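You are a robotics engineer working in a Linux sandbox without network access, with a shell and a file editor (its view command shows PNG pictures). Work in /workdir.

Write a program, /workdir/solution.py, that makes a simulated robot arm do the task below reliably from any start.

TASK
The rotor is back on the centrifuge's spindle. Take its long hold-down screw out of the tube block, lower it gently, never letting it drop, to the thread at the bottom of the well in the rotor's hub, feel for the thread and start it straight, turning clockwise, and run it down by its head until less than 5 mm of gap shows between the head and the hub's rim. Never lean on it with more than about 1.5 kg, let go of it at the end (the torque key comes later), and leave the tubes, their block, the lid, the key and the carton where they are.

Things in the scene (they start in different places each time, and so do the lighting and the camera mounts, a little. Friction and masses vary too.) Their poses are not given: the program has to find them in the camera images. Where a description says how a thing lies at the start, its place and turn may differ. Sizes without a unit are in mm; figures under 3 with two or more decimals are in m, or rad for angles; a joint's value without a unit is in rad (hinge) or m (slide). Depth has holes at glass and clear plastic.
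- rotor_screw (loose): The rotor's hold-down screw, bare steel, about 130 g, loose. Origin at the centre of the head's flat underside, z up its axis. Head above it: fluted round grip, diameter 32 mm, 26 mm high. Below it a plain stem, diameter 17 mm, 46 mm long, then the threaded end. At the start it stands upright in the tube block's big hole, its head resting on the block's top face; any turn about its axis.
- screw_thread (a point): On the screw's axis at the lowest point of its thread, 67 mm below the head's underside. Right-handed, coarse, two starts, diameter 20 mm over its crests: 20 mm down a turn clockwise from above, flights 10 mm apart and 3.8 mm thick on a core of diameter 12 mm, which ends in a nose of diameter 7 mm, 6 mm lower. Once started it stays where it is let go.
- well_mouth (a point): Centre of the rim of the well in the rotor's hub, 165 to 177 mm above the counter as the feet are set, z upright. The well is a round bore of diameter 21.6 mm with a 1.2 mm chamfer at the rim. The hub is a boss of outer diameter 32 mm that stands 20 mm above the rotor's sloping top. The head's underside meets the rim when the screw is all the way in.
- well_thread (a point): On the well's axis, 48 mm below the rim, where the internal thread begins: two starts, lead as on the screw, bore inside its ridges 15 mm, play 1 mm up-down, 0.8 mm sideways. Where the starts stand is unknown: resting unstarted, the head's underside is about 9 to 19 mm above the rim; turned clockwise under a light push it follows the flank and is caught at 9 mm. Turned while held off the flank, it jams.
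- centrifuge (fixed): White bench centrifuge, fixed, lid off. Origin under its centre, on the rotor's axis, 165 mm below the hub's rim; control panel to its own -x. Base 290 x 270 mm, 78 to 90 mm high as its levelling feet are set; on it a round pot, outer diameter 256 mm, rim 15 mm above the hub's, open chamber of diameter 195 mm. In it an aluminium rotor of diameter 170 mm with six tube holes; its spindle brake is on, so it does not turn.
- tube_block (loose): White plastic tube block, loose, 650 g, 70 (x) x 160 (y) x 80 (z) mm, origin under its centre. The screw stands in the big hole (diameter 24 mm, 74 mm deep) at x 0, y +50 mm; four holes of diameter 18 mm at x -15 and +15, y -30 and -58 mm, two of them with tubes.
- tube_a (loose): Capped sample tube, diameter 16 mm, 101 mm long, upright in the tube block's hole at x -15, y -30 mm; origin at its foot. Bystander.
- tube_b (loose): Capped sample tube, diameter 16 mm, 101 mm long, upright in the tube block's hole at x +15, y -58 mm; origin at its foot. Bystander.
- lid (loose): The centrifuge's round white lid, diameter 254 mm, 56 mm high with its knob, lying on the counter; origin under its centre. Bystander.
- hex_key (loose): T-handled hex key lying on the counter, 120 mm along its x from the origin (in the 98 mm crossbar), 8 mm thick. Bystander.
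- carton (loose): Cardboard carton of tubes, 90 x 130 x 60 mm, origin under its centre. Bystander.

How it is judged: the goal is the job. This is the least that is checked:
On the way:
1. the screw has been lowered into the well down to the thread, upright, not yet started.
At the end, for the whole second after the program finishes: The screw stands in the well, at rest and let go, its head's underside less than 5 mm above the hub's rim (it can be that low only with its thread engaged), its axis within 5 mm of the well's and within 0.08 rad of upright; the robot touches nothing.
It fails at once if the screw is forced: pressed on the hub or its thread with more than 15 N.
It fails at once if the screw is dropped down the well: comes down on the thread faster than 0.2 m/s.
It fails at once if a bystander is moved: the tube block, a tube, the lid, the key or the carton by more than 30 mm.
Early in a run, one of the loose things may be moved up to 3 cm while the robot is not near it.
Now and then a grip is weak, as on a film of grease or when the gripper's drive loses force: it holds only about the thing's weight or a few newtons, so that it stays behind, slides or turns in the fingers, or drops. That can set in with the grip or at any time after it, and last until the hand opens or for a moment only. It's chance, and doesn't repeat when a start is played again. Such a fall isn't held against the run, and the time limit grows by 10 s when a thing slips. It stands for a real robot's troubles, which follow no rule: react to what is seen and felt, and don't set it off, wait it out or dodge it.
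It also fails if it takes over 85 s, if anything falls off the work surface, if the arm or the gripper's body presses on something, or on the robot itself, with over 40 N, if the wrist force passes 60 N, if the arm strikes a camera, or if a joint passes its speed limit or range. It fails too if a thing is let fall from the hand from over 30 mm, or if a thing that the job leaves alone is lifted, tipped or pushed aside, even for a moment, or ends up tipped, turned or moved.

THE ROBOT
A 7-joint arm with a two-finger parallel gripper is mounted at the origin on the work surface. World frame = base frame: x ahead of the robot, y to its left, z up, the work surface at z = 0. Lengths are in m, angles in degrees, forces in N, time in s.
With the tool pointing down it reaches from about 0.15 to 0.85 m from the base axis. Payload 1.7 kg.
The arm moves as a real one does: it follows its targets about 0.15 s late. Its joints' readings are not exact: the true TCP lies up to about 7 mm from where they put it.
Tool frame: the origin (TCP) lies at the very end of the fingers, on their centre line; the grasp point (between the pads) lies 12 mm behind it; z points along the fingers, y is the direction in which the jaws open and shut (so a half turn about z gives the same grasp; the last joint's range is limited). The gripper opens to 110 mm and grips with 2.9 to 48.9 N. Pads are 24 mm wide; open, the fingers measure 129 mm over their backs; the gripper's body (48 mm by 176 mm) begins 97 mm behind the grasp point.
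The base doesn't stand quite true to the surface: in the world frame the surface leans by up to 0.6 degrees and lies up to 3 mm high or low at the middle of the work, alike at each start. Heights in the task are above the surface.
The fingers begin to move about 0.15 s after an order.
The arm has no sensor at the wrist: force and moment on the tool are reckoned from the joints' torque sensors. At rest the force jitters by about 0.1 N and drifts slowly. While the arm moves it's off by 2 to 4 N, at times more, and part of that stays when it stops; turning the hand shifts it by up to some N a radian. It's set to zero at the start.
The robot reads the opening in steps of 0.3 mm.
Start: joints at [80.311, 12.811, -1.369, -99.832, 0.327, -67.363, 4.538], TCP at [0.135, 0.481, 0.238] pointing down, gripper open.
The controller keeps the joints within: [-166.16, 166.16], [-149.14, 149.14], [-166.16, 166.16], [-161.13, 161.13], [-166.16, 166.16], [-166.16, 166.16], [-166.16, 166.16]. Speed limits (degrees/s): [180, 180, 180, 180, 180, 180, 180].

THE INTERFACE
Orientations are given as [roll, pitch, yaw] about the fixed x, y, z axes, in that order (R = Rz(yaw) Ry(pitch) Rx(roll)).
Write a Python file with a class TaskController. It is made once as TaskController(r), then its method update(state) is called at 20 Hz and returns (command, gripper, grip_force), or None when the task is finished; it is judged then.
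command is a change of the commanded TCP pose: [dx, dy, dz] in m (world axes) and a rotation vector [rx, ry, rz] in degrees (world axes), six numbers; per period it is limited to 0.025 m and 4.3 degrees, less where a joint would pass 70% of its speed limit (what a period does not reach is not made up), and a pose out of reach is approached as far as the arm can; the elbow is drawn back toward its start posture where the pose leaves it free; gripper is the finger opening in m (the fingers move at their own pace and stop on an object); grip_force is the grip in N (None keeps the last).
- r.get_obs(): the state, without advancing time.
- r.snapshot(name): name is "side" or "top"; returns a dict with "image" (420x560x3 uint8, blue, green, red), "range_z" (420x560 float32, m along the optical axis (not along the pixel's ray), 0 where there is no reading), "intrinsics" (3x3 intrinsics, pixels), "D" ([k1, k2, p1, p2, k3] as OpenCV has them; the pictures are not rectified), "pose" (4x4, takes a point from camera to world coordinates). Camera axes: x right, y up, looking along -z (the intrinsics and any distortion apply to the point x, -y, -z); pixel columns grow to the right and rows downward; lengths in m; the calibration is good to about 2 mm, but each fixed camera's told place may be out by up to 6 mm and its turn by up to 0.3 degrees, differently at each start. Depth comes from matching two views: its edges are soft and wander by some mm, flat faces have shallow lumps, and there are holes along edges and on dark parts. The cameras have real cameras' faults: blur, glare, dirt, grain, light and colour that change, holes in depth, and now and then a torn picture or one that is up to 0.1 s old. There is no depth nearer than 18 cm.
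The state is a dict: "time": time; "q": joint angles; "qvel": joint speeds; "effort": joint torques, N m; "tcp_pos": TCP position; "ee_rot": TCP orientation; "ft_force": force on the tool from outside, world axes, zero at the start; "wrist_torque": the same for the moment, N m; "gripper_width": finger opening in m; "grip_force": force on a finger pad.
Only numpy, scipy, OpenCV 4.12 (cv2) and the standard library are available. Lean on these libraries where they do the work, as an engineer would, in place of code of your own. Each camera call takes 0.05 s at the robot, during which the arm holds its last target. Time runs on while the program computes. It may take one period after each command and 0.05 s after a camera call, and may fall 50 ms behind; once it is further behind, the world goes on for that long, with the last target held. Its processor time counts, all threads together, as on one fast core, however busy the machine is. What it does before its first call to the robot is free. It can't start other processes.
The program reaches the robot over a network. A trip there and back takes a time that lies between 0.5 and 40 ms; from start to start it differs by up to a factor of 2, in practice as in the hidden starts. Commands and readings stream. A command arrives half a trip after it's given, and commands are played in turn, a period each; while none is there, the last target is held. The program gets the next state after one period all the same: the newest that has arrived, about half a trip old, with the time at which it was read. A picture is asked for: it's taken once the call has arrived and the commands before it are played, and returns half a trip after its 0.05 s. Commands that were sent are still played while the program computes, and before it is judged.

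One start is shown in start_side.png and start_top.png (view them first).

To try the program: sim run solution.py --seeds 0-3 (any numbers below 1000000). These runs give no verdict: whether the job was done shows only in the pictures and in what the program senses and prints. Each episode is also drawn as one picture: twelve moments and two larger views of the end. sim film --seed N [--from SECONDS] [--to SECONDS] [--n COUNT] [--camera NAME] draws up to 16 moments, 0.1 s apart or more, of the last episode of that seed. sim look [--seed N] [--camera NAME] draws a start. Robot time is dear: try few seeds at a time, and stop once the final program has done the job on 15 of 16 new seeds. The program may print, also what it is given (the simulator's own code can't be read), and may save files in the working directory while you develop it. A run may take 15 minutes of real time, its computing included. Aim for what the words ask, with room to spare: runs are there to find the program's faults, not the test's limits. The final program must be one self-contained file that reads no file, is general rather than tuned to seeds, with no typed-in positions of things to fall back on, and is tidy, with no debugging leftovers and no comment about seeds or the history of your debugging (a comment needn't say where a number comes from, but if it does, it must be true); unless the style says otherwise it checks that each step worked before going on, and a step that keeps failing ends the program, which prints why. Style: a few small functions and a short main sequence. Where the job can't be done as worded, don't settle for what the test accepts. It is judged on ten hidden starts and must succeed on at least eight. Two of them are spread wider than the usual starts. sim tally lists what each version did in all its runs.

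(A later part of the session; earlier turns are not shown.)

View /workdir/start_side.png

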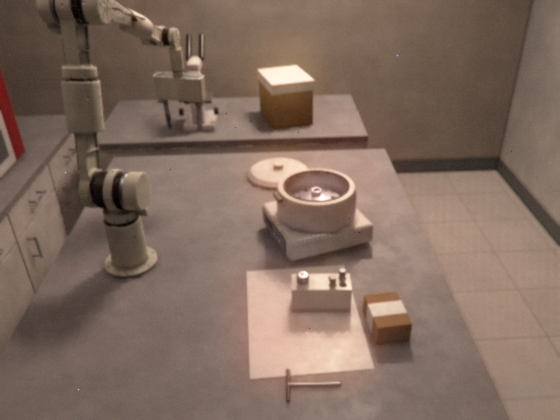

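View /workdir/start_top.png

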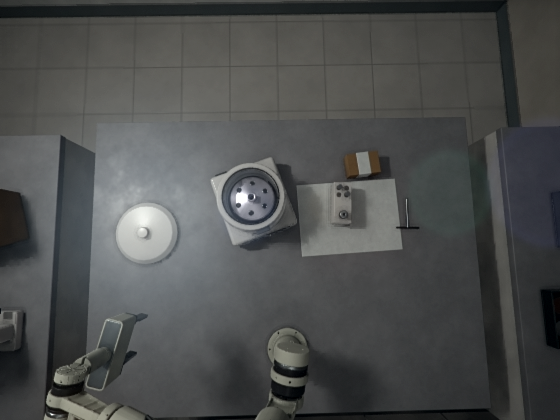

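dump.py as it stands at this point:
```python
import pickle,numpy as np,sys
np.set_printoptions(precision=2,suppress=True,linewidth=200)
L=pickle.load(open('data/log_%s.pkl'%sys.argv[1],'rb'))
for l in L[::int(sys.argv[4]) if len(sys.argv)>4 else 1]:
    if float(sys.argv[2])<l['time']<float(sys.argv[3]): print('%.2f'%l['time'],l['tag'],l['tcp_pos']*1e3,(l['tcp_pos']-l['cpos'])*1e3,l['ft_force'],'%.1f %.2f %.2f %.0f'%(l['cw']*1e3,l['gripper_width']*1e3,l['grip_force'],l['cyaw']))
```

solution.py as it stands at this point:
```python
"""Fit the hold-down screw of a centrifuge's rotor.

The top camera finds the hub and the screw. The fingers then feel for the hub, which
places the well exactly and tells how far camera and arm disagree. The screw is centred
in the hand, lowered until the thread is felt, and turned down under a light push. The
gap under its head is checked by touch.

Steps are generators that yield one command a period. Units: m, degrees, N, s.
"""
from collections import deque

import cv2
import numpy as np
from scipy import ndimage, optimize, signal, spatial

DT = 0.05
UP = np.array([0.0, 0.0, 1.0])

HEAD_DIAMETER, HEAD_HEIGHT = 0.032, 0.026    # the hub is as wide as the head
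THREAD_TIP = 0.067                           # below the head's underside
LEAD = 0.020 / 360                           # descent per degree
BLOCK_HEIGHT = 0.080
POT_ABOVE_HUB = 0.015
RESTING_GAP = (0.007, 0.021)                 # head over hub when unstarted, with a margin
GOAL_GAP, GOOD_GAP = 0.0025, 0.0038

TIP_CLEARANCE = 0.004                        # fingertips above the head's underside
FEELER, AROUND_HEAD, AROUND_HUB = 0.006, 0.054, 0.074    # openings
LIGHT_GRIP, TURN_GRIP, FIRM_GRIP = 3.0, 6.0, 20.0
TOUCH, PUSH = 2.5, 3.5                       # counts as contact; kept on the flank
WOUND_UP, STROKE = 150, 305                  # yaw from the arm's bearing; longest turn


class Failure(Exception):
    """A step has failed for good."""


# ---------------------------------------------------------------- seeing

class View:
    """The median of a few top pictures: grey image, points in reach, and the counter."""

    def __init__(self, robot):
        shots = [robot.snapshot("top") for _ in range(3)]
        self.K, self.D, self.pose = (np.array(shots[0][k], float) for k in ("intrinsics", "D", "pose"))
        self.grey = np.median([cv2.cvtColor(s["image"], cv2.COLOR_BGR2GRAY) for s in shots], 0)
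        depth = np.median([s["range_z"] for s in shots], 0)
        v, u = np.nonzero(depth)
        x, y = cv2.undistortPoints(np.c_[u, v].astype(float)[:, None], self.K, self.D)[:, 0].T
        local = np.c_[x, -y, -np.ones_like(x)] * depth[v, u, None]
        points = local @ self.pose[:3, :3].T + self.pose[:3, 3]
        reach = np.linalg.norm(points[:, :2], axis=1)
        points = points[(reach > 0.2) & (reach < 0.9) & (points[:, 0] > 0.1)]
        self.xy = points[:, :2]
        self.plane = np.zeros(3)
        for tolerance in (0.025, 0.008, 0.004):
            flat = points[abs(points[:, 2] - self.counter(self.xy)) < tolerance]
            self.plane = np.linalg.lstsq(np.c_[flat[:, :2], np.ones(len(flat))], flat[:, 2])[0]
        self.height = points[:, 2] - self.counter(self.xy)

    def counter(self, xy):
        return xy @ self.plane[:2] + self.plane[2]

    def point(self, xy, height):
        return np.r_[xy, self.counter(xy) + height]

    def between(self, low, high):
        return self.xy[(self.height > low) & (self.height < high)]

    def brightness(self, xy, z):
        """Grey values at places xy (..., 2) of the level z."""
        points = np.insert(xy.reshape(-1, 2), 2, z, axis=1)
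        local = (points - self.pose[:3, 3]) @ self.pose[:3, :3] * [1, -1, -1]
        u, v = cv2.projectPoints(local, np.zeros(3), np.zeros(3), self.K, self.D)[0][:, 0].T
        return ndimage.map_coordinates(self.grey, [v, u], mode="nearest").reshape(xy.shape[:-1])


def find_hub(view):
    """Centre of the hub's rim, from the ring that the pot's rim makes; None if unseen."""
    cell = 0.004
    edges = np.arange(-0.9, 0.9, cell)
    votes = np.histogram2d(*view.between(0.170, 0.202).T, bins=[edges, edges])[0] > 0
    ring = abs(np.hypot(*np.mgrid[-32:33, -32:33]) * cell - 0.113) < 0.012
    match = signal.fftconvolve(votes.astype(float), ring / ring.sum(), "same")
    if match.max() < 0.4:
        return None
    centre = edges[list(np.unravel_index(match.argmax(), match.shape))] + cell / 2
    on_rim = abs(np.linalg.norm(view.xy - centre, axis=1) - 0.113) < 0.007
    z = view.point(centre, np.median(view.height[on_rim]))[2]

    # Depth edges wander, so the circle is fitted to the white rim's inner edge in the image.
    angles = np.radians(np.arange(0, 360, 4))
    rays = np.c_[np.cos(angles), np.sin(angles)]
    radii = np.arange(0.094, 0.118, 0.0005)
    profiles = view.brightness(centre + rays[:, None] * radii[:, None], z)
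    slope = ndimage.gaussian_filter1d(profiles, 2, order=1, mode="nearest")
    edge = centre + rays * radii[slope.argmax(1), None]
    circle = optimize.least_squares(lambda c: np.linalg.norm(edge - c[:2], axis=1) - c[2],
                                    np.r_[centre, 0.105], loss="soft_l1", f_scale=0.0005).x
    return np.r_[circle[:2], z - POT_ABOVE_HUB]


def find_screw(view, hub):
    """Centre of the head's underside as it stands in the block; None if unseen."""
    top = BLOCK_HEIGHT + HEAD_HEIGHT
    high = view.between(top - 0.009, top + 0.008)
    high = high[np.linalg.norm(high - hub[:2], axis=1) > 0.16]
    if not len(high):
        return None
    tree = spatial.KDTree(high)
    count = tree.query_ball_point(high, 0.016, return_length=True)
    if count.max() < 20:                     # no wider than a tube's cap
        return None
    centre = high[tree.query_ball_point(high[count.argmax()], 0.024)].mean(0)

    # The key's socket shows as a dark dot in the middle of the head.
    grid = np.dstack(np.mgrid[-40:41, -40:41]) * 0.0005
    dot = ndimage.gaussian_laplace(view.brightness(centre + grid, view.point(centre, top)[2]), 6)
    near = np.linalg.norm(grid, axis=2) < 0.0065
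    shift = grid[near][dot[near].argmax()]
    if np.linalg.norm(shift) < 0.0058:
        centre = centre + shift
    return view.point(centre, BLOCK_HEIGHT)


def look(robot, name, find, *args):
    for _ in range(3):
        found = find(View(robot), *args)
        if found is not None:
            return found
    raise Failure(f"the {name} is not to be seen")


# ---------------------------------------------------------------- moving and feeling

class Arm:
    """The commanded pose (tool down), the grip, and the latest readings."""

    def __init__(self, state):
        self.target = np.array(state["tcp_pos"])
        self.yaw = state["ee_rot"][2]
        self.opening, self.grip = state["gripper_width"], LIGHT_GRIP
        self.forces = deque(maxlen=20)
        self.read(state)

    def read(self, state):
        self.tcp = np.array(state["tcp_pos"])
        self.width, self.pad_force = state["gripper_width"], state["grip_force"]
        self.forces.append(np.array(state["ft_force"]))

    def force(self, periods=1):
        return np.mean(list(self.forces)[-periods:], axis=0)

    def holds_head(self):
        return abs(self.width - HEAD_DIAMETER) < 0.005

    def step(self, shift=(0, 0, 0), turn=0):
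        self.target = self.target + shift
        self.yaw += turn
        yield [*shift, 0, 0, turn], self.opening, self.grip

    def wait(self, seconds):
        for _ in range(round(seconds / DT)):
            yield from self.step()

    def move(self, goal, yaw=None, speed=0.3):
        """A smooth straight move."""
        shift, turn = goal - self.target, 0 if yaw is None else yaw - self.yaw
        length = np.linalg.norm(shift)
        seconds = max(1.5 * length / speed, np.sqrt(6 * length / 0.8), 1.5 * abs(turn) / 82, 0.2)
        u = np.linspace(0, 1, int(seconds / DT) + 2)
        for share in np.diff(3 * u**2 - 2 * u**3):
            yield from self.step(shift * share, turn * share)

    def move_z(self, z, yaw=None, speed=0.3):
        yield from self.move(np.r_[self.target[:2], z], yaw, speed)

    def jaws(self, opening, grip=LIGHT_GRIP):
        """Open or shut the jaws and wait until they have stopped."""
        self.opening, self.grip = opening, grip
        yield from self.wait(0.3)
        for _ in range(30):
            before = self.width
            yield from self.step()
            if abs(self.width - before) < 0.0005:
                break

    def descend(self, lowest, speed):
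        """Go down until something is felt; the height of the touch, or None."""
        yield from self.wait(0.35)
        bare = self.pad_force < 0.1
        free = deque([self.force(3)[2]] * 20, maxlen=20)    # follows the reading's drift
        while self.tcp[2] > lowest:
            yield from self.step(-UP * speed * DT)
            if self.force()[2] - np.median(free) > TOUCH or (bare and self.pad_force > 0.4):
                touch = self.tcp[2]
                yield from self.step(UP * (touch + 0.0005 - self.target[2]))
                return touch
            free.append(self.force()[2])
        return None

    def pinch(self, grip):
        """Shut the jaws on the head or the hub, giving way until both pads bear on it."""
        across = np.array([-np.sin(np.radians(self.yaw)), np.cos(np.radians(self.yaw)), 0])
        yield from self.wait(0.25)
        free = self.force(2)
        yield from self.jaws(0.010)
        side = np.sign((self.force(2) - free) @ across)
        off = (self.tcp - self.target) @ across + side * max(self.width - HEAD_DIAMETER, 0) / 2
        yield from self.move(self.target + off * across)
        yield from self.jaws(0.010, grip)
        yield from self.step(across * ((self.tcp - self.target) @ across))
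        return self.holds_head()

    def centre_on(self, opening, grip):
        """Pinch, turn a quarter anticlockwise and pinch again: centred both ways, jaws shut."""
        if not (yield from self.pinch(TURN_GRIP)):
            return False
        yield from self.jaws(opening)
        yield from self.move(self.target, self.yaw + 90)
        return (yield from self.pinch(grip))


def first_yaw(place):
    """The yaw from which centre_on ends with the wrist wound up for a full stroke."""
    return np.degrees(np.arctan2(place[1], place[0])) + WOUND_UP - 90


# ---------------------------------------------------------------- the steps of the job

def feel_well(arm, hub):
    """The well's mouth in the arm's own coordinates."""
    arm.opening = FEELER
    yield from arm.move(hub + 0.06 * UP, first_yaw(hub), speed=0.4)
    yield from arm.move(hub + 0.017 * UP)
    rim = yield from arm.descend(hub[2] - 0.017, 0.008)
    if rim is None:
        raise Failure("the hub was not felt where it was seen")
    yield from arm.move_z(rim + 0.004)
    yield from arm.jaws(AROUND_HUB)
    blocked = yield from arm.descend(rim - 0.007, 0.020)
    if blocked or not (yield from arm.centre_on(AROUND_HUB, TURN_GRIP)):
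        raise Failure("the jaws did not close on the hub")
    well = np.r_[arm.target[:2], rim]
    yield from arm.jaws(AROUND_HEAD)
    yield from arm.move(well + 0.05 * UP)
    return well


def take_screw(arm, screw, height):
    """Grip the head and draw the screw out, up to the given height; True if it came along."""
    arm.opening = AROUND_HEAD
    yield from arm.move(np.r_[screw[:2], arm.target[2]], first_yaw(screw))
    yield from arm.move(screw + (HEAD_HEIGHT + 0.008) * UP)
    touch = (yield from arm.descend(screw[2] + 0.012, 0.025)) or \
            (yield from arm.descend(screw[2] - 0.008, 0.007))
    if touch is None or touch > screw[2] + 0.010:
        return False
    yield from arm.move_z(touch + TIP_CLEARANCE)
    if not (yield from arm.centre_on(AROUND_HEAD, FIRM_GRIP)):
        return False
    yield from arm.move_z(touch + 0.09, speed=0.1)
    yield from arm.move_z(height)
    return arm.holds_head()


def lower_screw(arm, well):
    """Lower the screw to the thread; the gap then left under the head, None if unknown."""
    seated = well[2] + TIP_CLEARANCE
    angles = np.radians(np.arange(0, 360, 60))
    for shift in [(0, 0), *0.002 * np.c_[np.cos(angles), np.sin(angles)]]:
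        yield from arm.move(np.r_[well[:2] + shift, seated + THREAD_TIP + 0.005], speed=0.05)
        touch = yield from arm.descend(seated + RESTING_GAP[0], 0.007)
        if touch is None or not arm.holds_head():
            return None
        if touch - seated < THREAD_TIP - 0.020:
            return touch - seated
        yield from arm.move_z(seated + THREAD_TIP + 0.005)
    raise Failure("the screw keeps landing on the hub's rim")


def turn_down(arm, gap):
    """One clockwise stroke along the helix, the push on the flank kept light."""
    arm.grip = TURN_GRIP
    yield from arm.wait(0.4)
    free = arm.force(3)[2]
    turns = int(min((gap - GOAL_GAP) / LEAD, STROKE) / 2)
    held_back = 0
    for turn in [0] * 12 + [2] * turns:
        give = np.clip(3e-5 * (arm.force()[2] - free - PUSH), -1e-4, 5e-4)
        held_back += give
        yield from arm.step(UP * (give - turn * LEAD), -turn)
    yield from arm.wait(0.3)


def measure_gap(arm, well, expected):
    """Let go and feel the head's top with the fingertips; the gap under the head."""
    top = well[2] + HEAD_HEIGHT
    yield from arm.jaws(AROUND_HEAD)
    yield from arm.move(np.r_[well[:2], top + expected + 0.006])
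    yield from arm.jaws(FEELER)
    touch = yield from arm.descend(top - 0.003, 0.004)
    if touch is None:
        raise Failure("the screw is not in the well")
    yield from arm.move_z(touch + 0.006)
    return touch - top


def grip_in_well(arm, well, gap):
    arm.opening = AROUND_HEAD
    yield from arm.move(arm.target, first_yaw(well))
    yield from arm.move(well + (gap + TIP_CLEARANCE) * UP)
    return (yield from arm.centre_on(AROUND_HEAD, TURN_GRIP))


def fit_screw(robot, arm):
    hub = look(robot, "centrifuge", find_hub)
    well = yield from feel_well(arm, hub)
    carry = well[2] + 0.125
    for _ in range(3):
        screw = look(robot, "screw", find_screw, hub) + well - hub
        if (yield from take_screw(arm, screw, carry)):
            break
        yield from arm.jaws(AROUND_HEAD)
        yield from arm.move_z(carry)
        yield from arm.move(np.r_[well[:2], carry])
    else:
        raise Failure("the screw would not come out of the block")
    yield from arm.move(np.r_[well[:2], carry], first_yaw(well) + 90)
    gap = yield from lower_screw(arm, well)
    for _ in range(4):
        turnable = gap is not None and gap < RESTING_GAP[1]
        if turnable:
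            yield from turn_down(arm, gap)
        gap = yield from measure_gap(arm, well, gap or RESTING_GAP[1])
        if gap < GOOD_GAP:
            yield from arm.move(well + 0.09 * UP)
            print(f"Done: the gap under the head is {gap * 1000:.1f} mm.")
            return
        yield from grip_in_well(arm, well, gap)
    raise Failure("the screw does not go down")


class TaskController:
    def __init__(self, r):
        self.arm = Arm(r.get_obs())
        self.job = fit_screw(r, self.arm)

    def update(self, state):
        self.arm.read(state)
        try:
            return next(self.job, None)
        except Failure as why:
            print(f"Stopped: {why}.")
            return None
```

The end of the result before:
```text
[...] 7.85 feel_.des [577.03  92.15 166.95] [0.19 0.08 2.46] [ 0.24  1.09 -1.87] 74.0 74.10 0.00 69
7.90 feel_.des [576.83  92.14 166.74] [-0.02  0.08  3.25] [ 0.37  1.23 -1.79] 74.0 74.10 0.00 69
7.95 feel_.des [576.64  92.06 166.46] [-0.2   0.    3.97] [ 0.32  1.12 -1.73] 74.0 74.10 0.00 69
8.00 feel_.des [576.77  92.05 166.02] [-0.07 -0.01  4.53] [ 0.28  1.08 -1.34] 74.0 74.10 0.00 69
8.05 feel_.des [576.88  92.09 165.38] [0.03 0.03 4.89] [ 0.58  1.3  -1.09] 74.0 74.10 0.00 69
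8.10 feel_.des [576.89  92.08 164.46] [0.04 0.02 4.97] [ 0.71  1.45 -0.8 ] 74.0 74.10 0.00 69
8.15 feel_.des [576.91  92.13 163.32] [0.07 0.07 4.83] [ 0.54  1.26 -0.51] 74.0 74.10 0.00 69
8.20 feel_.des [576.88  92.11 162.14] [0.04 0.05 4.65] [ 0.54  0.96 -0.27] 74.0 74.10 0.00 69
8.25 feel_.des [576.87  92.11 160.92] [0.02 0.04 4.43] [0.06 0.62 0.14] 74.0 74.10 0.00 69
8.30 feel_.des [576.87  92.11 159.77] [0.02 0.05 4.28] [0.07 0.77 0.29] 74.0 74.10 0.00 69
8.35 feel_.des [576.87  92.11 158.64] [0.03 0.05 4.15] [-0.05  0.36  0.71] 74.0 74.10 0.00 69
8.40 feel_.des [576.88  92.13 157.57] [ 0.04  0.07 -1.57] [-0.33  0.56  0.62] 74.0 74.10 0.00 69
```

```bash
cd /workdir; python3 - <<'E'
s=open('solution.py').read()
a=s.index('    def descend'); b=s.index('    def pinch')
s=s[:a]+'''    def descend(self, lowest, speed):
        """Go down until something is felt; the height of the touch, or None.

        Bare fingertips feel with their pads. With the screw in hand a touch is a sudden
        rise of the force, since joint friction shifts its reading slowly."""
        yield from self.wait(0.3)
        bare = self.pad_force < 0.1
        start = self.force(3)[2]
        recent = deque([start] * 10, maxlen=10)
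        while self.tcp[2] > lowest:
            yield from self.step(-UP * speed * DT)
            force = self.force()[2]
            felt = self.pad_force > 0.3 if bare else force - np.median(recent) > TOUCH
            if felt or force - start > BLOCKED:
                touch = self.tcp[2]
                yield from self.step(UP * (touch + 0.0003 - self.target[2]))
                return touch
            recent.append(force)
        return None

'''+s[b:]
s=s.replace("TOUCH, PUSH = 2.5, 3.5                       # counts as contact; kept on the flank","TOUCH, BLOCKED = 2.5, 7.0                    # sudden and slow rise of force that stop a descent\nPUSH = 4.0                                   # keeps the screw on the thread's flank")
s=s.replace('''        give = np.clip(3e-5 * (arm.force()[2] - free - PUSH), -1e-4, 5e-4)
''','''        give = max(2.5e-5 * (arm.force()[2] - free - PUSH), -0.0025 - held_back)
''')
open('solution.py','w').write(s)
E
cat solution.py hook.py > dev.py; sim run dev.py --seeds 0; n=$(ls -t data/log_* | head -1 | sed 's/.*log_//;s/.pkl//'); python3 plot.py $n 5 90
```

View /workdir/pics/plot.png

```text
seed 0: ran (58.19 s)
  peaks (forces smoothed over 0.04 s; joint_speed as a share of its limit): {'wrist_N': 9.51, 'joint_speed': 0.42}
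  printed:
    0.0 look centrifuge [576.8  92.1 166.4]
    9.9 pinch -> True  w=30.2 tgt=[573.5  93.3 151.5]
    13.7 pinch -> True  w=30.2 tgt=[570.8  86.4 151.5]
    14.9 feel_well -> [570.8  86.4 162.5]  w=53.9 tgt=[570.8  86.4 212.5]
    14.9 look screw [ 542.  -279.1   77.6]
    23.1 pinch -> True  w=31.8 tgt=[ 536.1 -284.8   77.4]
    26.6 pinch -> True  w=31.5 tgt=[ 536.  -284.9   77.4]
    28.9 take_screw -> True  w=31.5 tgt=[ 536.  -284.9  287.5]
    40.9 lower_screw -> 15.7  w=31.5 tgt=[570.8  86.4 182.6]
    48.2 turn_down -> None  w=31.8 tgt=[570.8  86.4 166.9]
    55.7 measure_gap -> 2.5  w=5.8 tgt=[570.8  86.4 197.1]
    Done: the gap under the head is 2.5 mm.
    log 23104_5406
seed 0 drawn, picture: /workdir/pics/film_7_0.png
1 run
```

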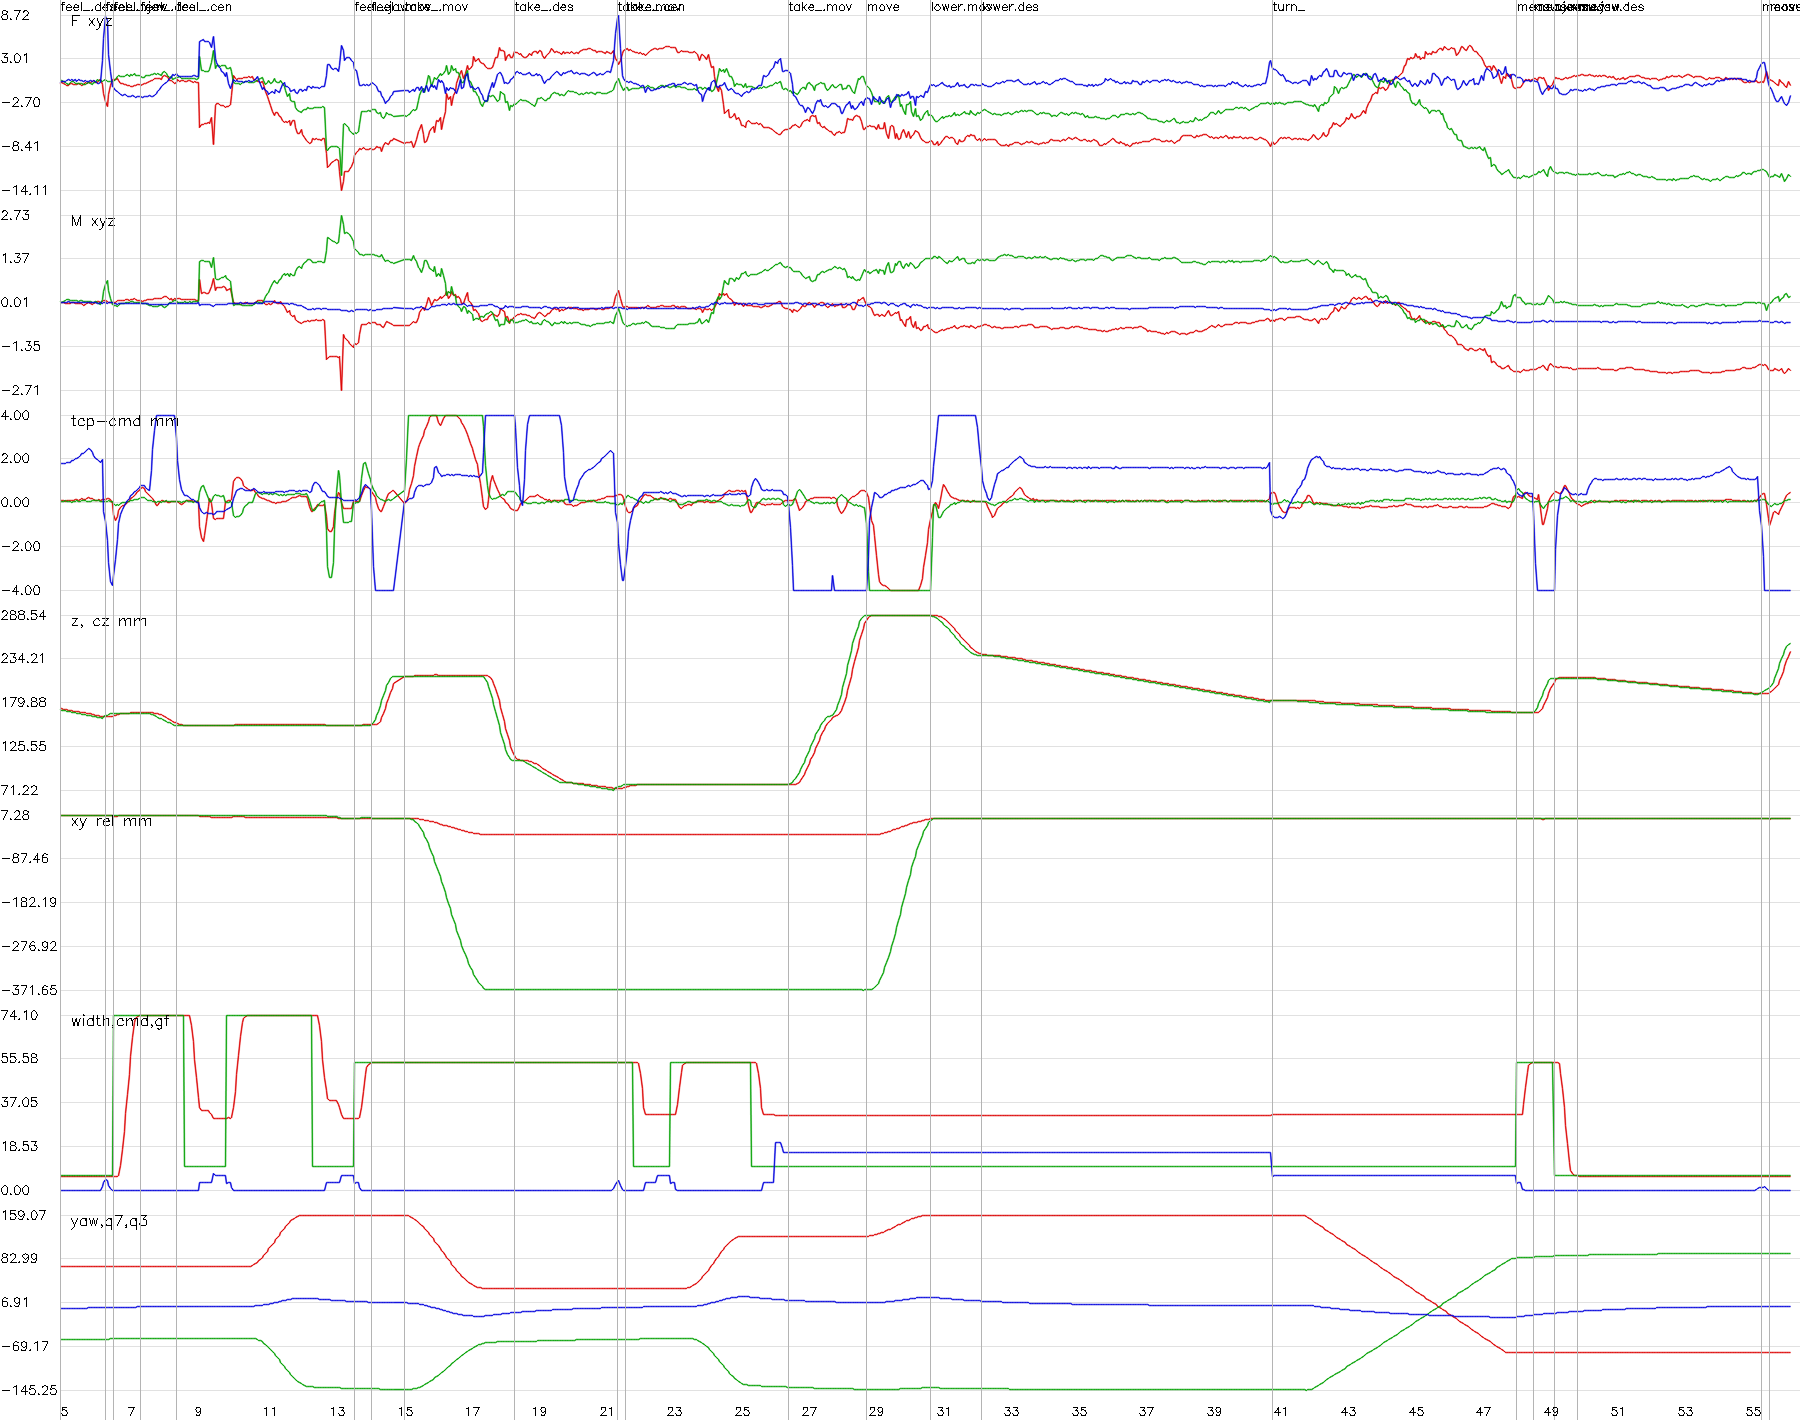

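```bash
cd /workdir; python3 dump.py 23104_5406 40.3 42.6; echo; python3 dump.py 23104_5406 42.6 49 4; echo;  python3 dump.py 23104_5406 54.8 56.2; echo; python3 dump.py 23104_5406 25.4 28 2
```

View /workdir/pics/film_7_0.png

```text
40.33 lower.des [570.94  86.43 185.87] [0.1  0.02 1.59] [-7.29 -3.63 -0.66] 10.0 31.52 15.69 159
40.38 lower.des [570.92  86.44 185.53] [0.08 0.03 1.6 ] [-7.27 -3.49 -0.55] 10.0 31.52 15.69 159
40.42 lower.des [570.91  86.45 185.2 ] [0.08 0.04 1.61] [-7.49 -3.29 -0.45] 10.0 31.52 15.69 159
40.48 lower.des [570.9   86.5  184.82] [0.07 0.09 1.59] [-7.49 -3.25 -0.43] 10.0 31.52 15.69 159
40.52 lower.des [570.91  86.45 184.48] [0.07 0.04 1.59] [-7.48 -3.18 -0.38] 10.0 31.52 15.69 159
40.58 lower.des [570.87  86.48 184.12] [0.04 0.07 1.59] [-7.23 -2.9  -0.3 ] 10.0 31.52 15.69 159
40.62 lower.des [570.88  86.48 183.76] [0.05 0.07 1.58] [-7.22 -2.85 -0.42] 10.0 31.52 15.69 159
40.67 lower.des [570.9   86.49 183.41] [0.06 0.08 1.57] [-7.39 -2.84 -0.16] 10.0 31.52 15.69 159
40.73 lower.des [570.92  86.44 183.08] [0.08 0.03 1.59] [-7.54 -2.84 -0.17] 10.0 31.52 15.69 159
40.77 lower.des [570.9   86.44 182.7 ] [0.06 0.03 1.57] [-7.51 -2.8  -0.26] 10.0 31.52 15.69 159
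40.83 lower.des [570.92  86.5  182.41] [0.08 0.09 1.63] [-7.74 -2.66  0.81] 10.0 31.52 15.69 159
40.88 lower.des [571.03  86.41 182.28] [ 0.2  -0.    1.84] [-8.24 -2.77  2.47] 10.0 31.52 15.69 159
40.92 lower.des [571.23  86.36 182.21] [ 0.4  -0.05 -0.36] [-8.39 -3.01  2.84] 10.0 31.52 15.69 159
40.98 turn_ [571.31  86.32 182.  ] [ 0.48 -0.09 -0.58] [-7.79 -2.73  1.75] 10.0 31.85 5.89 159
41.02 turn_ [571.28  86.35 181.91] [ 0.44 -0.06 -0.67] [-8.17 -2.9   1.61] 10.0 31.85 6.00 159
41.08 turn_ [571.2   86.38 181.89] [ 0.37 -0.03 -0.68] [-7.99 -2.75  1.55] 10.0 31.85 6.00 159
41.12 turn_ [570.89  86.38 181.88] [ 0.05 -0.03 -0.69] [-7.85 -2.8   1.31] 10.0 31.85 6.00 159
41.17 turn_ [570.66  86.43 181.91] [-0.17  0.02 -0.66] [-7.4  -2.75  0.99] 10.0 31.85 6.00 159
41.23 turn_ [570.5   86.41 181.88] [-0.33  0.   -0.7 ] [-7.28 -2.81  0.87] 10.0 31.85 6.00 159
41.27 turn_ [570.41  86.47 181.83] [-0.43  0.06 -0.74] [-7.35 -2.78  0.9 ] 10.0 31.85 6.00 159
41.33 turn_ [570.37  86.54 181.89] [-0.46  0.13 -0.68] [-7.24 -2.98  0.63] 10.0 31.85 6.00 159
41.38 turn_ [570.39  86.48 181.97] [-0.45  0.07 -0.5 ] [-7.37 -2.81  0.08] 10.0 31.85 6.00 159
41.42 turn_ [570.47  86.49 182.03] [-0.37  0.08 -0.32] [-7.21 -2.63  0.12] 10.0 31.85 6.00 159
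41.48 turn_ [570.58  86.42 182.16] [-0.25  0.02 -0.07] [-7.32 -2.67  0.06] 10.0 31.85 6.00 159
41.52 turn_ [570.6   86.41 182.17] [-0.24  0.    0.05] [-7.48 -2.69 -0.12] 10.0 31.85 6.00 159
41.58 turn_ [570.62  86.39 182.17] [-0.21 -0.02  0.17] [-7.55 -2.64 -0.2 ] 10.0 31.85 6.00 159
41.62 turn_ [570.63  86.41 182.18] [-0.21  0.    0.31] [-7.43 -2.55 -0.14] 10.0 31.85 6.00 159
41.67 turn_ [570.58  86.41 182.18] [-0.25  0.    0.44] [-7.44 -2.61 -0.15] 10.0 31.85 6.00 159
41.73 turn_ [570.62  86.46 182.2 ] [-0.22  0.05  0.58] [-7.55 -2.59 -0.17] 10.0 31.85 6.00 159
41.77 turn_ [570.58  86.41 182.21] [-0.25 -0.    0.71] [-7.45 -2.53 -0.13] 10.0 31.85 6.00 159
41.83 turn_ [570.63  86.4  182.21] [-0.2  -0.01  0.83] [-7.56 -2.57  0.04] 10.0 31.85 6.00 159
41.88 turn_ [570.82  86.38 182.25] [-0.02 -0.03  1.  ] [-7.45 -2.68  0.14] 10.0 31.85 6.00 159
41.92 turn_ [570.9   86.39 182.2 ] [ 0.07 -0.02  1.06] [-7.53 -2.86  0.21] 10.0 31.85 6.00 159
41.98 turn_ [571.02  86.4  182.22] [ 0.19 -0.01  1.3 ] [-7.58 -2.91  0.16] 10.0 31.85 6.00 157
42.02 turn_ [571.17  86.4  182.25] [ 0.33 -0.01  1.56] [-7.69 -2.9   0.09] 10.0 31.85 6.00 155
42.08 turn_ [571.18  86.46 182.26] [0.34 0.05 1.8 ] [-7.46 -3.02 -0.43] 10.0 31.85 6.00 153
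42.12 turn_ [571.    86.42 182.17] [0.16 0.01 1.95] [-7.31 -3.05  0.8 ] 10.0 31.85 6.00 151
42.17 turn_ [570.8   86.32 182.02] [-0.03 -0.09  2.01] [-6.9  -3.19  0.2 ] 10.0 31.85 6.00 149
42.23 turn_ [570.8   86.31 181.83] [-0.04 -0.1   2.05] [-6.99 -2.9   0.38] 10.0 31.85 6.00 147
42.27 turn_ [570.83  86.34 181.64] [-0.01 -0.07  2.08] [-7.38 -3.37  0.36] 10.0 31.85 6.00 145
42.33 turn_ [570.81  86.35 181.4 ] [-0.03 -0.06  2.07] [-7.49 -3.81  0.74] 10.0 31.85 6.00 143
42.38 turn_ [570.84  86.33 181.2 ] [ 0.   -0.08  2.08] [-7.44 -3.24  0.82] 10.0 31.85 6.00 141
42.42 turn_ [570.81  86.34 180.95] [-0.03 -0.06  1.99] [-7.07 -2.91  0.76] 10.0 31.85 6.00 139
42.48 turn_ [570.78  86.33 180.71] [-0.05 -0.08  1.86] [-6.66 -3.04  1.37] 10.0 31.85 6.00 137
42.52 turn_ [570.78  86.32 180.49] [-0.05 -0.09  1.75] [-6.98 -2.66  1.35] 10.0 31.85 6.00 135
42.58 turn_ [570.77  86.31 180.3 ] [-0.06 -0.1   1.67] [-7.08 -2.83  1.71] 10.0 31.85 6.00 133

42.73 turn_ [570.7   86.3  179.87] [-0.14 -0.11  1.58] [-5.96 -1.74  0.65] 10.0 31.85 6.00 127
42.92 turn_ [570.7   86.36 179.41] [-0.13 -0.05  1.55] [-5.71 -1.47  0.85] 10.0 31.85 6.00 119
43.12 turn_ [570.66  86.36 178.94] [-0.18 -0.05  1.53] [-5.07 -0.78  1.11] 10.0 31.85 6.00 111
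43.33 turn_ [570.63  86.35 178.52] [-0.21 -0.06  1.55] [-4.18  0.62  1.05] 10.0 31.85 6.00 103
43.52 turn_ [570.59  86.4  178.08] [-0.25 -0.01  1.56] [-4.51  0.85  0.93] 10.0 31.85 6.00 95
43.73 turn_ [570.66  86.45 177.56] [-0.17  0.04  1.49] [-4.09  1.1   0.88] 10.0 31.85 6.00 87
43.92 turn_ [570.66  86.48 177.13] [-0.17  0.07  1.5 ] [-1.71  0.23  0.37] 10.0 31.85 6.00 79
44.12 turn_ [570.63  86.45 176.67] [-0.2   0.04  1.49] [-0.7  -0.6   0.04] 10.0 31.85 6.00 71
44.33 turn_ [570.59  86.54 176.22] [-0.24  0.14  1.48] [-1.12  0.4   0.12] 10.0 31.85 6.00 63
44.52 turn_ [570.66  86.56 175.77] [-0.18  0.15  1.47] [ 0.36  0.12 -0.27] 10.0 31.85 6.00 55
44.73 turn_ [570.68  86.5  175.3 ] [-0.16  0.09  1.44] [ 0.82 -0.18  0.31] 10.0 31.85 6.00 47
44.92 turn_ [570.78  86.57 174.93] [-0.05  0.16  1.52] [ 2.17 -1.05  0.32] 10.0 31.85 6.00 39
45.12 turn_ [570.68  86.56 174.42] [-0.16  0.15  1.45] [ 3.07 -2.89 -0.55] 10.0 31.85 6.00 31
45.33 turn_ [570.65  86.55 173.92] [-0.19  0.14  1.4 ] [ 3.32 -2.27 -0.23] 10.0 31.85 6.00 23
45.52 turn_ [570.66  86.58 173.48] [-0.17  0.17  1.41] [ 3.92 -3.33 -0.35] 10.0 31.85 6.00 15
45.73 turn_ [570.66  86.54 173.01] [-0.18  0.13  1.38] [ 3.97 -3.77  1.05] 10.0 31.85 6.00 7
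45.92 turn_ [570.67  86.55 172.62] [-0.16  0.14  1.43] [ 4.34 -3.76  0.28] 10.0 31.85 6.00 -1
46.12 turn_ [570.59  86.61 172.04] [-0.24  0.2   1.29] [ 4.29 -5.44  0.4 ] 10.0 31.85 6.00 -9
46.33 turn_ [570.62  86.6  171.6 ] [-0.22  0.19  1.31] [ 4.33 -6.33  0.3 ] 10.0 31.85 6.00 -17
46.52 turn_ [570.63  86.57 171.13] [-0.2   0.16  1.27] [ 3.94 -7.61 -0.86] 10.0 31.85 6.00 -25
46.73 turn_ [570.63  86.55 170.74] [-0.2   0.15  1.34] [ 4.06 -8.53 -0.44] 10.0 31.85 6.00 -33
46.92 turn_ [570.62  86.56 170.24] [-0.22  0.15  1.28] [ 4.15 -8.76  0.45] 10.0 31.85 6.00 -41
47.12 turn_ [570.6   86.63 169.79] [-0.23  0.22  1.27] [ 3.47 -8.38  0.05] 10.0 31.85 6.00 -49
47.33 turn_ [570.67  86.58 169.45] [-0.17  0.17  1.37] [ 1.86 -9.4   1.79] 10.0 31.85 6.00 -57
47.52 turn_ [570.79  86.57 169.2 ] [-0.05  0.16  1.57] [  2.08 -10.76   0.4 ] 10.0 31.85 6.00 -65
47.73 turn_ [570.69  86.5  168.71] [-0.15  0.09  1.53] [  0.2  -11.77   1.34] 10.0 31.85 6.00 -73
47.92 turn_ [570.59  86.43 168.25] [-0.24  0.02  1.39] [  1.07 -11.66   1.17] 10.0 31.85 6.00 -79
48.12 turn_ [571.09  86.46 167.81] [0.25 0.05 0.95] [ -0.73 -12.44   0.9 ] 10.0 31.85 6.00 -79
48.33 measu.jaw [571.06  86.93 167.17] [0.22 0.52 0.32] [ -0.75 -12.65   0.6 ] 54.0 31.85 3.00 -79
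48.52 measu.jaw [571.24  86.54 167.33] [0.41 0.13 0.48] [  0.17 -12.34   0.15] 54.0 49.73 0.00 -79
48.73 measu.mov [571.04  86.43 167.26] [ 0.21  0.02 -0.45] [  0.42 -12.11   0.21] 54.0 53.95 0.00 -79
48.92 measu.mov [570.56  86.33 169.38] [ -0.28  -0.08 -13.81] [  0.56 -11.79  -1.18] 54.0 53.95 0.00 -79

54.83 measu.des [570.91  86.48 193.23] [0.07 0.07 1.15] [  0.27 -12.25   0.46] 6.0 5.85 0.00 -79
54.88 measu.des [570.89  86.46 192.98] [0.06 0.05 1.11] [  0.27 -12.04   0.48] 6.0 5.85 0.00 -79
54.92 measu.des [570.91  86.46 192.79] [0.07 0.06 1.11] [  0.03 -11.83   0.35] 6.0 5.85 0.00 -79
54.98 measu.des [570.92  86.44 192.59] [0.08 0.03 1.12] [ -0.12 -11.88   0.29] 6.0 5.85 0.00 -79
55.02 measu.des [570.9   86.45 192.34] [0.06 0.04 1.07] [ -0.11 -12.08   0.26] 6.0 5.85 0.00 -79
55.08 measu.des [570.89  86.49 192.16] [0.05 0.08 1.08] [ -0.02 -11.92   0.06] 6.0 5.85 0.00 -79
55.12 measu.des [570.9   86.46 191.92] [0.07 0.05 1.04] [ -0.08 -11.97   0.22] 6.0 5.85 0.00 -79
55.17 measu.des [570.88  86.51 191.72] [0.05 0.11 1.05] [ -0.01 -12.05  -0.  ] 6.0 5.85 0.00 -79
55.23 measu.des [570.9   86.46 191.51] [0.06 0.05 1.03] [  0.   -11.84  -0.02] 6.0 5.85 0.00 -79
55.27 measu.des [570.91  86.49 191.34] [0.07 0.08 1.07] [  0.05 -11.75   0.06] 6.0 5.85 0.00 -79
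55.33 measu.des [570.92  86.46 191.17] [0.09 0.05 1.09] [  0.14 -11.65   0.61] 6.0 5.85 0.29 -79
55.38 measu.des [570.99  86.5  191.08] [0.15 0.09 1.2 ] [ -0.09 -11.58   1.28] 6.0 5.85 0.64 -79
55.42 measu.des [571.06  86.51 191.02] [ 0.23  0.1  -0.36] [ -0.09 -11.53   1.89] 6.0 5.85 0.92 -79
55.48 measu.mov [571.19  86.54 190.93] [ 0.35  0.13 -1.04] [  0.03 -11.44   2.45] 6.0 5.85 1.23 -79
55.52 measu.mov [571.23  86.53 190.93] [ 0.4   0.12 -2.46] [ -0.1  -11.5    2.58] 6.0 5.85 1.25 -79
55.58 measu.mov [571.23  86.54 190.96] [ 0.39  0.14 -4.12] [  0.24 -11.52   2.54] 6.0 5.85 1.33 -79
55.62 measu.mov [570.74  86.45 191.  ] [-0.09  0.04 -5.48] [  1.39 -11.7    1.14] 6.0 5.85 0.60 -79
55.67 measu.mov [570.11  86.31 191.55] [-0.73 -0.1  -5.53] [  0.38 -12.26  -0.27] 6.0 5.85 0.00 -79
55.73 move [569.78  86.26 192.6 ] [-1.05 -0.15 -5.41] [  0.29 -12.47  -0.61] 6.0 5.85 0.00 -79
55.77 move [570.08  86.25 194.11] [-0.76 -0.16 -6.5 ] [  0.16 -12.33  -0.97] 6.0 5.85 0.00 -79
55.83 move [570.39  86.31 195.63] [-0.45 -0.1  -8.94] [  0.01 -12.39  -1.64] 6.0 5.85 0.00 -79
55.88 move [570.42  86.34 197.19] [ -0.41  -0.06 -12.41] [ -0.12 -12.1   -2.07] 6.0 5.85 0.00 -79
55.92 move [570.38  86.33 199.52] [ -0.45  -0.08 -15.86] [ -0.35 -12.26  -2.53] 6.0 5.85 0.00 -79
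55.98 move [570.27  86.33 202.82] [ -0.56  -0.08 -18.79] [ -0.53 -12.39  -2.63] 6.0 5.85 0.00 -79
56.02 move [570.41  86.38 207.32] [ -0.42  -0.03 -20.68] [  0.3  -12.42  -2.32] 6.0 5.85 0.00 -79
56.08 move [570.6   86.38 212.76] [ -0.23  -0.02 -21.47] [ -0.14 -11.99  -1.87] 6.0 5.85 0.00 -79
56.12 move [570.81  86.45 218.79] [ -0.02   0.04 -21.22] [ -0.19 -12.68  -2.61] 6.0 5.85 0.00 -79
56.17 move [570.99  86.48 225.13] [  0.16   0.07 -19.9 ] [ -0.54 -12.99  -2.85] 6.0 5.85 0.00 -79

25.43 take_.cen [ 535.96 -284.68   77.7 ] [-0.13  0.14  0.26] [-5.1  -0.62 -1.39] 54.0 53.95 0.00 122
25.52 take_.cen [ 535.64 -284.97   78.12] [-0.45 -0.15  0.67] [-5.41 -0.57 -0.94] 10.0 53.95 0.00 122
25.62 take_.cen [ 535.99 -285.04   78.53] [-0.1  -0.22  1.09] [-5.37 -0.83 -0.87] 10.0 53.95 0.00 122
25.73 take_.cen [ 536.1  -284.83   78.35] [ 0.01 -0.01  0.91] [-5.51 -0.87 -0.51] 10.0 49.40 0.00 122
25.82 take_.cen [ 536.   -284.68   78.05] [-0.09  0.14  0.61] [-5.56 -0.88 -0.43] 10.0 35.10 0.00 122
25.93 take_.cen [ 535.93 -284.7    77.98] [-0.16  0.12  0.53] [-5.91 -0.73  0.69] 10.0 31.85 3.00 122
26.02 take_.cen [ 535.97 -284.67   78.  ] [-0.1   0.16  0.55] [-5.91 -0.64  0.95] 10.0 31.85 3.00 122
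26.12 take_.cen [ 535.99 -284.67   78.03] [-0.05  0.18  0.59] [-6.24 -0.43  1.7 ] 10.0 31.85 3.00 122
26.23 take_.cen [ 535.96 -284.71   77.99] [-0.07  0.14  0.54] [-6.6  -0.12  2.64] 10.0 31.52 20.14 122
26.32 take_.cen [ 535.95 -284.67   77.97] [-0.08  0.19  0.53] [-6.89 -0.04  2.78] 10.0 31.52 20.00 122
26.43 take_.cen [ 536.01 -284.76   77.93] [-0.02  0.09  0.49] [-6.48 -0.82  1.41] 10.0 31.52 17.67 122
26.52 take_.cen [ 536.1  -285.02   77.8 ] [ 0.07 -0.16  0.36] [-6.22 -0.86  1.49] 10.0 31.52 15.72 122
26.62 take_.mov [ 536.11 -284.98   77.71] [ 0.1  -0.1  -0.11] [-6.05 -1.25  1.32] 10.0 31.52 15.69 122
26.73 take_.mov [ 536.1  -284.98   77.73] [ 0.09 -0.11 -2.88] [-5.76 -1.53 -0.37] 10.0 31.52 15.69 122
26.82 take_.mov [ 536.19 -284.63   78.12] [ 0.18  0.24 -7.64] [-5.56 -1.51 -1.87] 10.0 31.52 15.69 122
26.93 take_.mov [ 535.65 -284.27   80.55] [ -0.36   0.6  -12.24] [-5.92 -1.26 -2.9 ] 10.0 31.52 15.69 122
27.02 take_.mov [ 535.77 -284.47   86.52] [ -0.24   0.4  -14.7 ] [-5.31 -0.68 -3.06] 10.0 31.52 15.69 122
27.12 take_.mov [ 536.06 -284.69   94.62] [  0.06   0.18 -15.97] [-5.05 -0.98 -4.06] 10.0 31.52 15.69 122
27.23 take_.mov [ 536.15 -284.78  103.67] [  0.14   0.09 -16.77] [-5.24 -0.04 -3.45] 10.0 31.52 15.69 122
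27.32 take_.mov [ 536.2  -284.88  113.39] [  0.19  -0.01 -16.89] [-4.38 -0.42 -4.17] 10.0 31.52 15.69 122
27.43 take_.mov [ 536.22 -284.88  123.24] [  0.21  -0.01 -16.43] [-4.41 -0.52 -2.96] 10.0 31.52 15.69 122
27.52 take_.mov [ 536.22 -284.94  132.94] [  0.21  -0.06 -15.16] [-5.31 -0.27 -2.56] 10.0 31.52 15.69 122
27.62 take_.mov [ 536.23 -284.92  142.03] [  0.22  -0.05 -13.09] [-5.98 -0.16 -3.07] 10.0 31.52 15.69 122
27.73 take_.mov [ 536.26 -284.92  150.04] [  0.25  -0.05 -10.24] [-6.09 -0.74 -3.15] 10.0 31.52 15.69 122
27.82 take_.mov [ 536.21 -284.92  156.51] [ 0.21 -0.05 -6.56] [-6.48 -0.92 -3.28] 10.0 31.52 15.69 122
27.93 take_.mov [ 536.24 -284.88  161.  ] [ 0.23 -0.01 -3.34] [-6.68 -0.36 -2.88] 10.0 31.52 15.69 122
```

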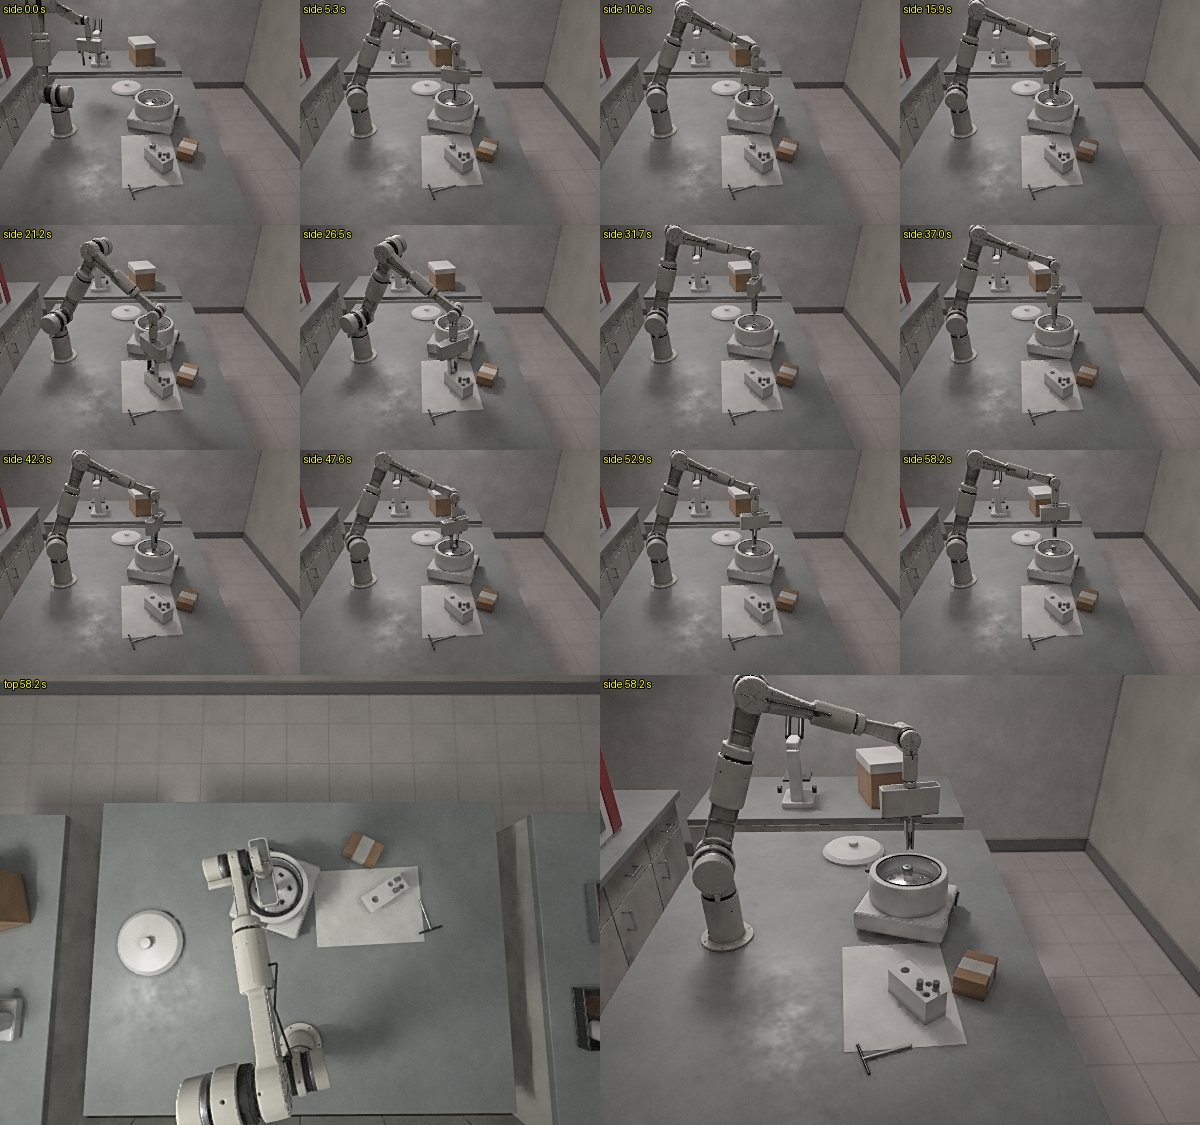

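```bash
cd /workdir; sed -i 's/arm.descend(top - 0.003, 0.004)/arm.descend(top - 0.003, 0.006)/' solution.py; cat solution.py hook.py > dev.py; sim run dev.py --seeds 1-4
```

```text
seed 1: ran (55.84 s)
  peaks (forces smoothed over 0.04 s; joint_speed as a share of its limit): {'wrist_N': 12.2, 'joint_speed': 0.42}
  printed:
    0.0 look centrifuge [558.  181.7 164. ]
    9.1 pinch -> True  w=29.6 tgt=[564.1 180.4 153.6]
    12.8 pinch -> True  w=30.2 tgt=[561.5 168.  153.6]
    14.0 feel_well -> [561.5 168.  164.6]  w=53.9 tgt=[561.5 168.  214.6]
    14.0 look screw [ 515.  -304.6   71.6]
    22.3 pinch -> True  w=31.8 tgt=[ 518.4 -318.1   77.3]
    25.8 pinch -> True  w=31.5 tgt=[ 518.2 -318.3   77.3]
    28.1 take_screw -> True  w=31.5 tgt=[ 518.2 -318.3  289.6]
    40.9 lower_screw -> 14.3  w=31.5 tgt=[561.5 168.  183.2]
    47.5 turn_down -> None  w=31.8 tgt=[561.5 168.  169. ]
    53.3 measure_gap -> 1.5  w=5.8 tgt=[561.5 168.  198.1]
    Done: the gap under the head is 1.5 mm.
    log 23254_6601
seed 2: ran (57.54 s)
  peaks (forces smoothed over 0.04 s; joint_speed as a share of its limit): {'wrist_N': 11.58, 'joint_speed': 0.42}
  printed:
    0.0 look centrifuge [547.8  94.7 179.4]
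    10.2 pinch -> True  w=30.2 tgt=[543.3  96.4 161. ]
    14.1 pinch -> True  w=30.2 tgt=[540.9  89.9 161. ]
    15.2 feel_well -> [540.9  89.9 172. ]  w=53.9 tgt=[540.9  89.9 222. ]
    15.2 look screw [ 577.3 -188.9   83.5]
    23.5 pinch -> True  w=31.8 tgt=[ 570.5 -193.8   78.4]
    27.0 pinch -> True  w=31.5 tgt=[ 570.4 -193.9   78.4]
    29.3 take_screw -> True  w=31.5 tgt=[ 570.4 -193.9  297. ]
    40.7 lower_screw -> 17.7  w=31.5 tgt=[540.9  89.9 194. ]
    48.8 turn_down -> None  w=31.8 tgt=[540.9  89.9 177.6]
    55.0 measure_gap -> 2.0  w=5.8 tgt=[540.9  89.9 206.1]
    Done: the gap under the head is 2.0 mm.
    log 23250_6607
seed 3: ran (55.09 s)
  peaks (forces smoothed over 0.04 s; joint_speed as a share of its limit): {'wrist_N': 10.31, 'joint_speed': 0.43}
  printed:
    0.0 look centrifuge [528.8  83.8 172.1]
    9.3 pinch -> True  w=29.9 tgt=[527.4  84.3 160.9]
    13.2 pinch -> True  w=29.9 tgt=[526.8  82.5 160.9]
    14.3 feel_well -> [526.8  82.5 171.9]  w=53.9 tgt=[526.8  82.5 221.9]
    14.3 look screw [ 600.1 -235.    75.7]
    22.6 pinch -> True  w=31.8 tgt=[ 598.1 -236.2   77.8]
    26.1 pinch -> True  w=31.5 tgt=[ 598.  -236.3   77.8]
    28.4 take_screw -> True  w=31.5 tgt=[ 598.  -236.3  296.9]
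    40.5 lower_screw -> 13.8  w=31.5 tgt=[526.8  82.5 190. ]
    46.9 turn_down -> None  w=31.8 tgt=[526.8  82.5 176.4]
    52.6 measure_gap -> 1.8  w=5.8 tgt=[526.8  82.5 205.7]
    Done: the gap under the head is 1.8 mm.
    log 23252_6604
seed 4: ran (73.05 s, 0.05 s of it while the program computed)
  peaks (forces smoothed over 0.04 s; joint_speed as a share of its limit): {'wrist_N': 9.43, 'joint_speed': 0.42}
  printed:
    0.0 look centrifuge [592.8 119.1 176.4]
    9.7 pinch -> True  w=30.2 tgt=[596.4 117.9 162.9]
    13.5 pinch -> True  w=30.2 tgt=[595.5 115.2 162.9]
    14.7 feel_well -> [595.5 115.2 173.9]  w=53.9 tgt=[595.5 115.2 223.9]
    14.7 look screw [ 570.6 -255.3   78.5]
    23.0 pinch -> True  w=31.8 tgt=[ 573.4 -259.4   77.7]
    26.5 pinch -> True  w=31.8 tgt=[ 573.3 -259.5   77.7]
    28.9 take_screw -> False  w=10.1 tgt=[ 573.3 -259.5  298.9]
    31.7 look screw [ 570.5 -253.9   78.5]
    39.9 pinch -> True  w=31.8 tgt=[ 573.4 -258.    77.6]
    43.4 pinch -> True  w=31.5 tgt=[ 573.3 -258.1   77.6]
    45.7 take_screw -> True  w=31.5 tgt=[ 573.3 -258.1  298.9]
    57.9 lower_screw -> 15.0  w=31.5 tgt=[595.5 115.2 193.2]
    64.8 turn_down -> None  w=31.8 tgt=[595.5 115.2 179.2]
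    70.6 measure_gap -> 1.9  w=5.8 tgt=[595.5 115.2 207.9]
    Done: the gap under the head is 1.9 mm.
    log 23277_6606
seed 1 drawn, picture: /workdir/pics/film_11_1.png
seed 2 drawn, picture: /workdir/pics/film_11_2.png
seed 3 drawn, picture: /workdir/pics/film_11_3.png
seed 4 drawn, picture: /workdir/pics/film_11_4.png
4 run
```

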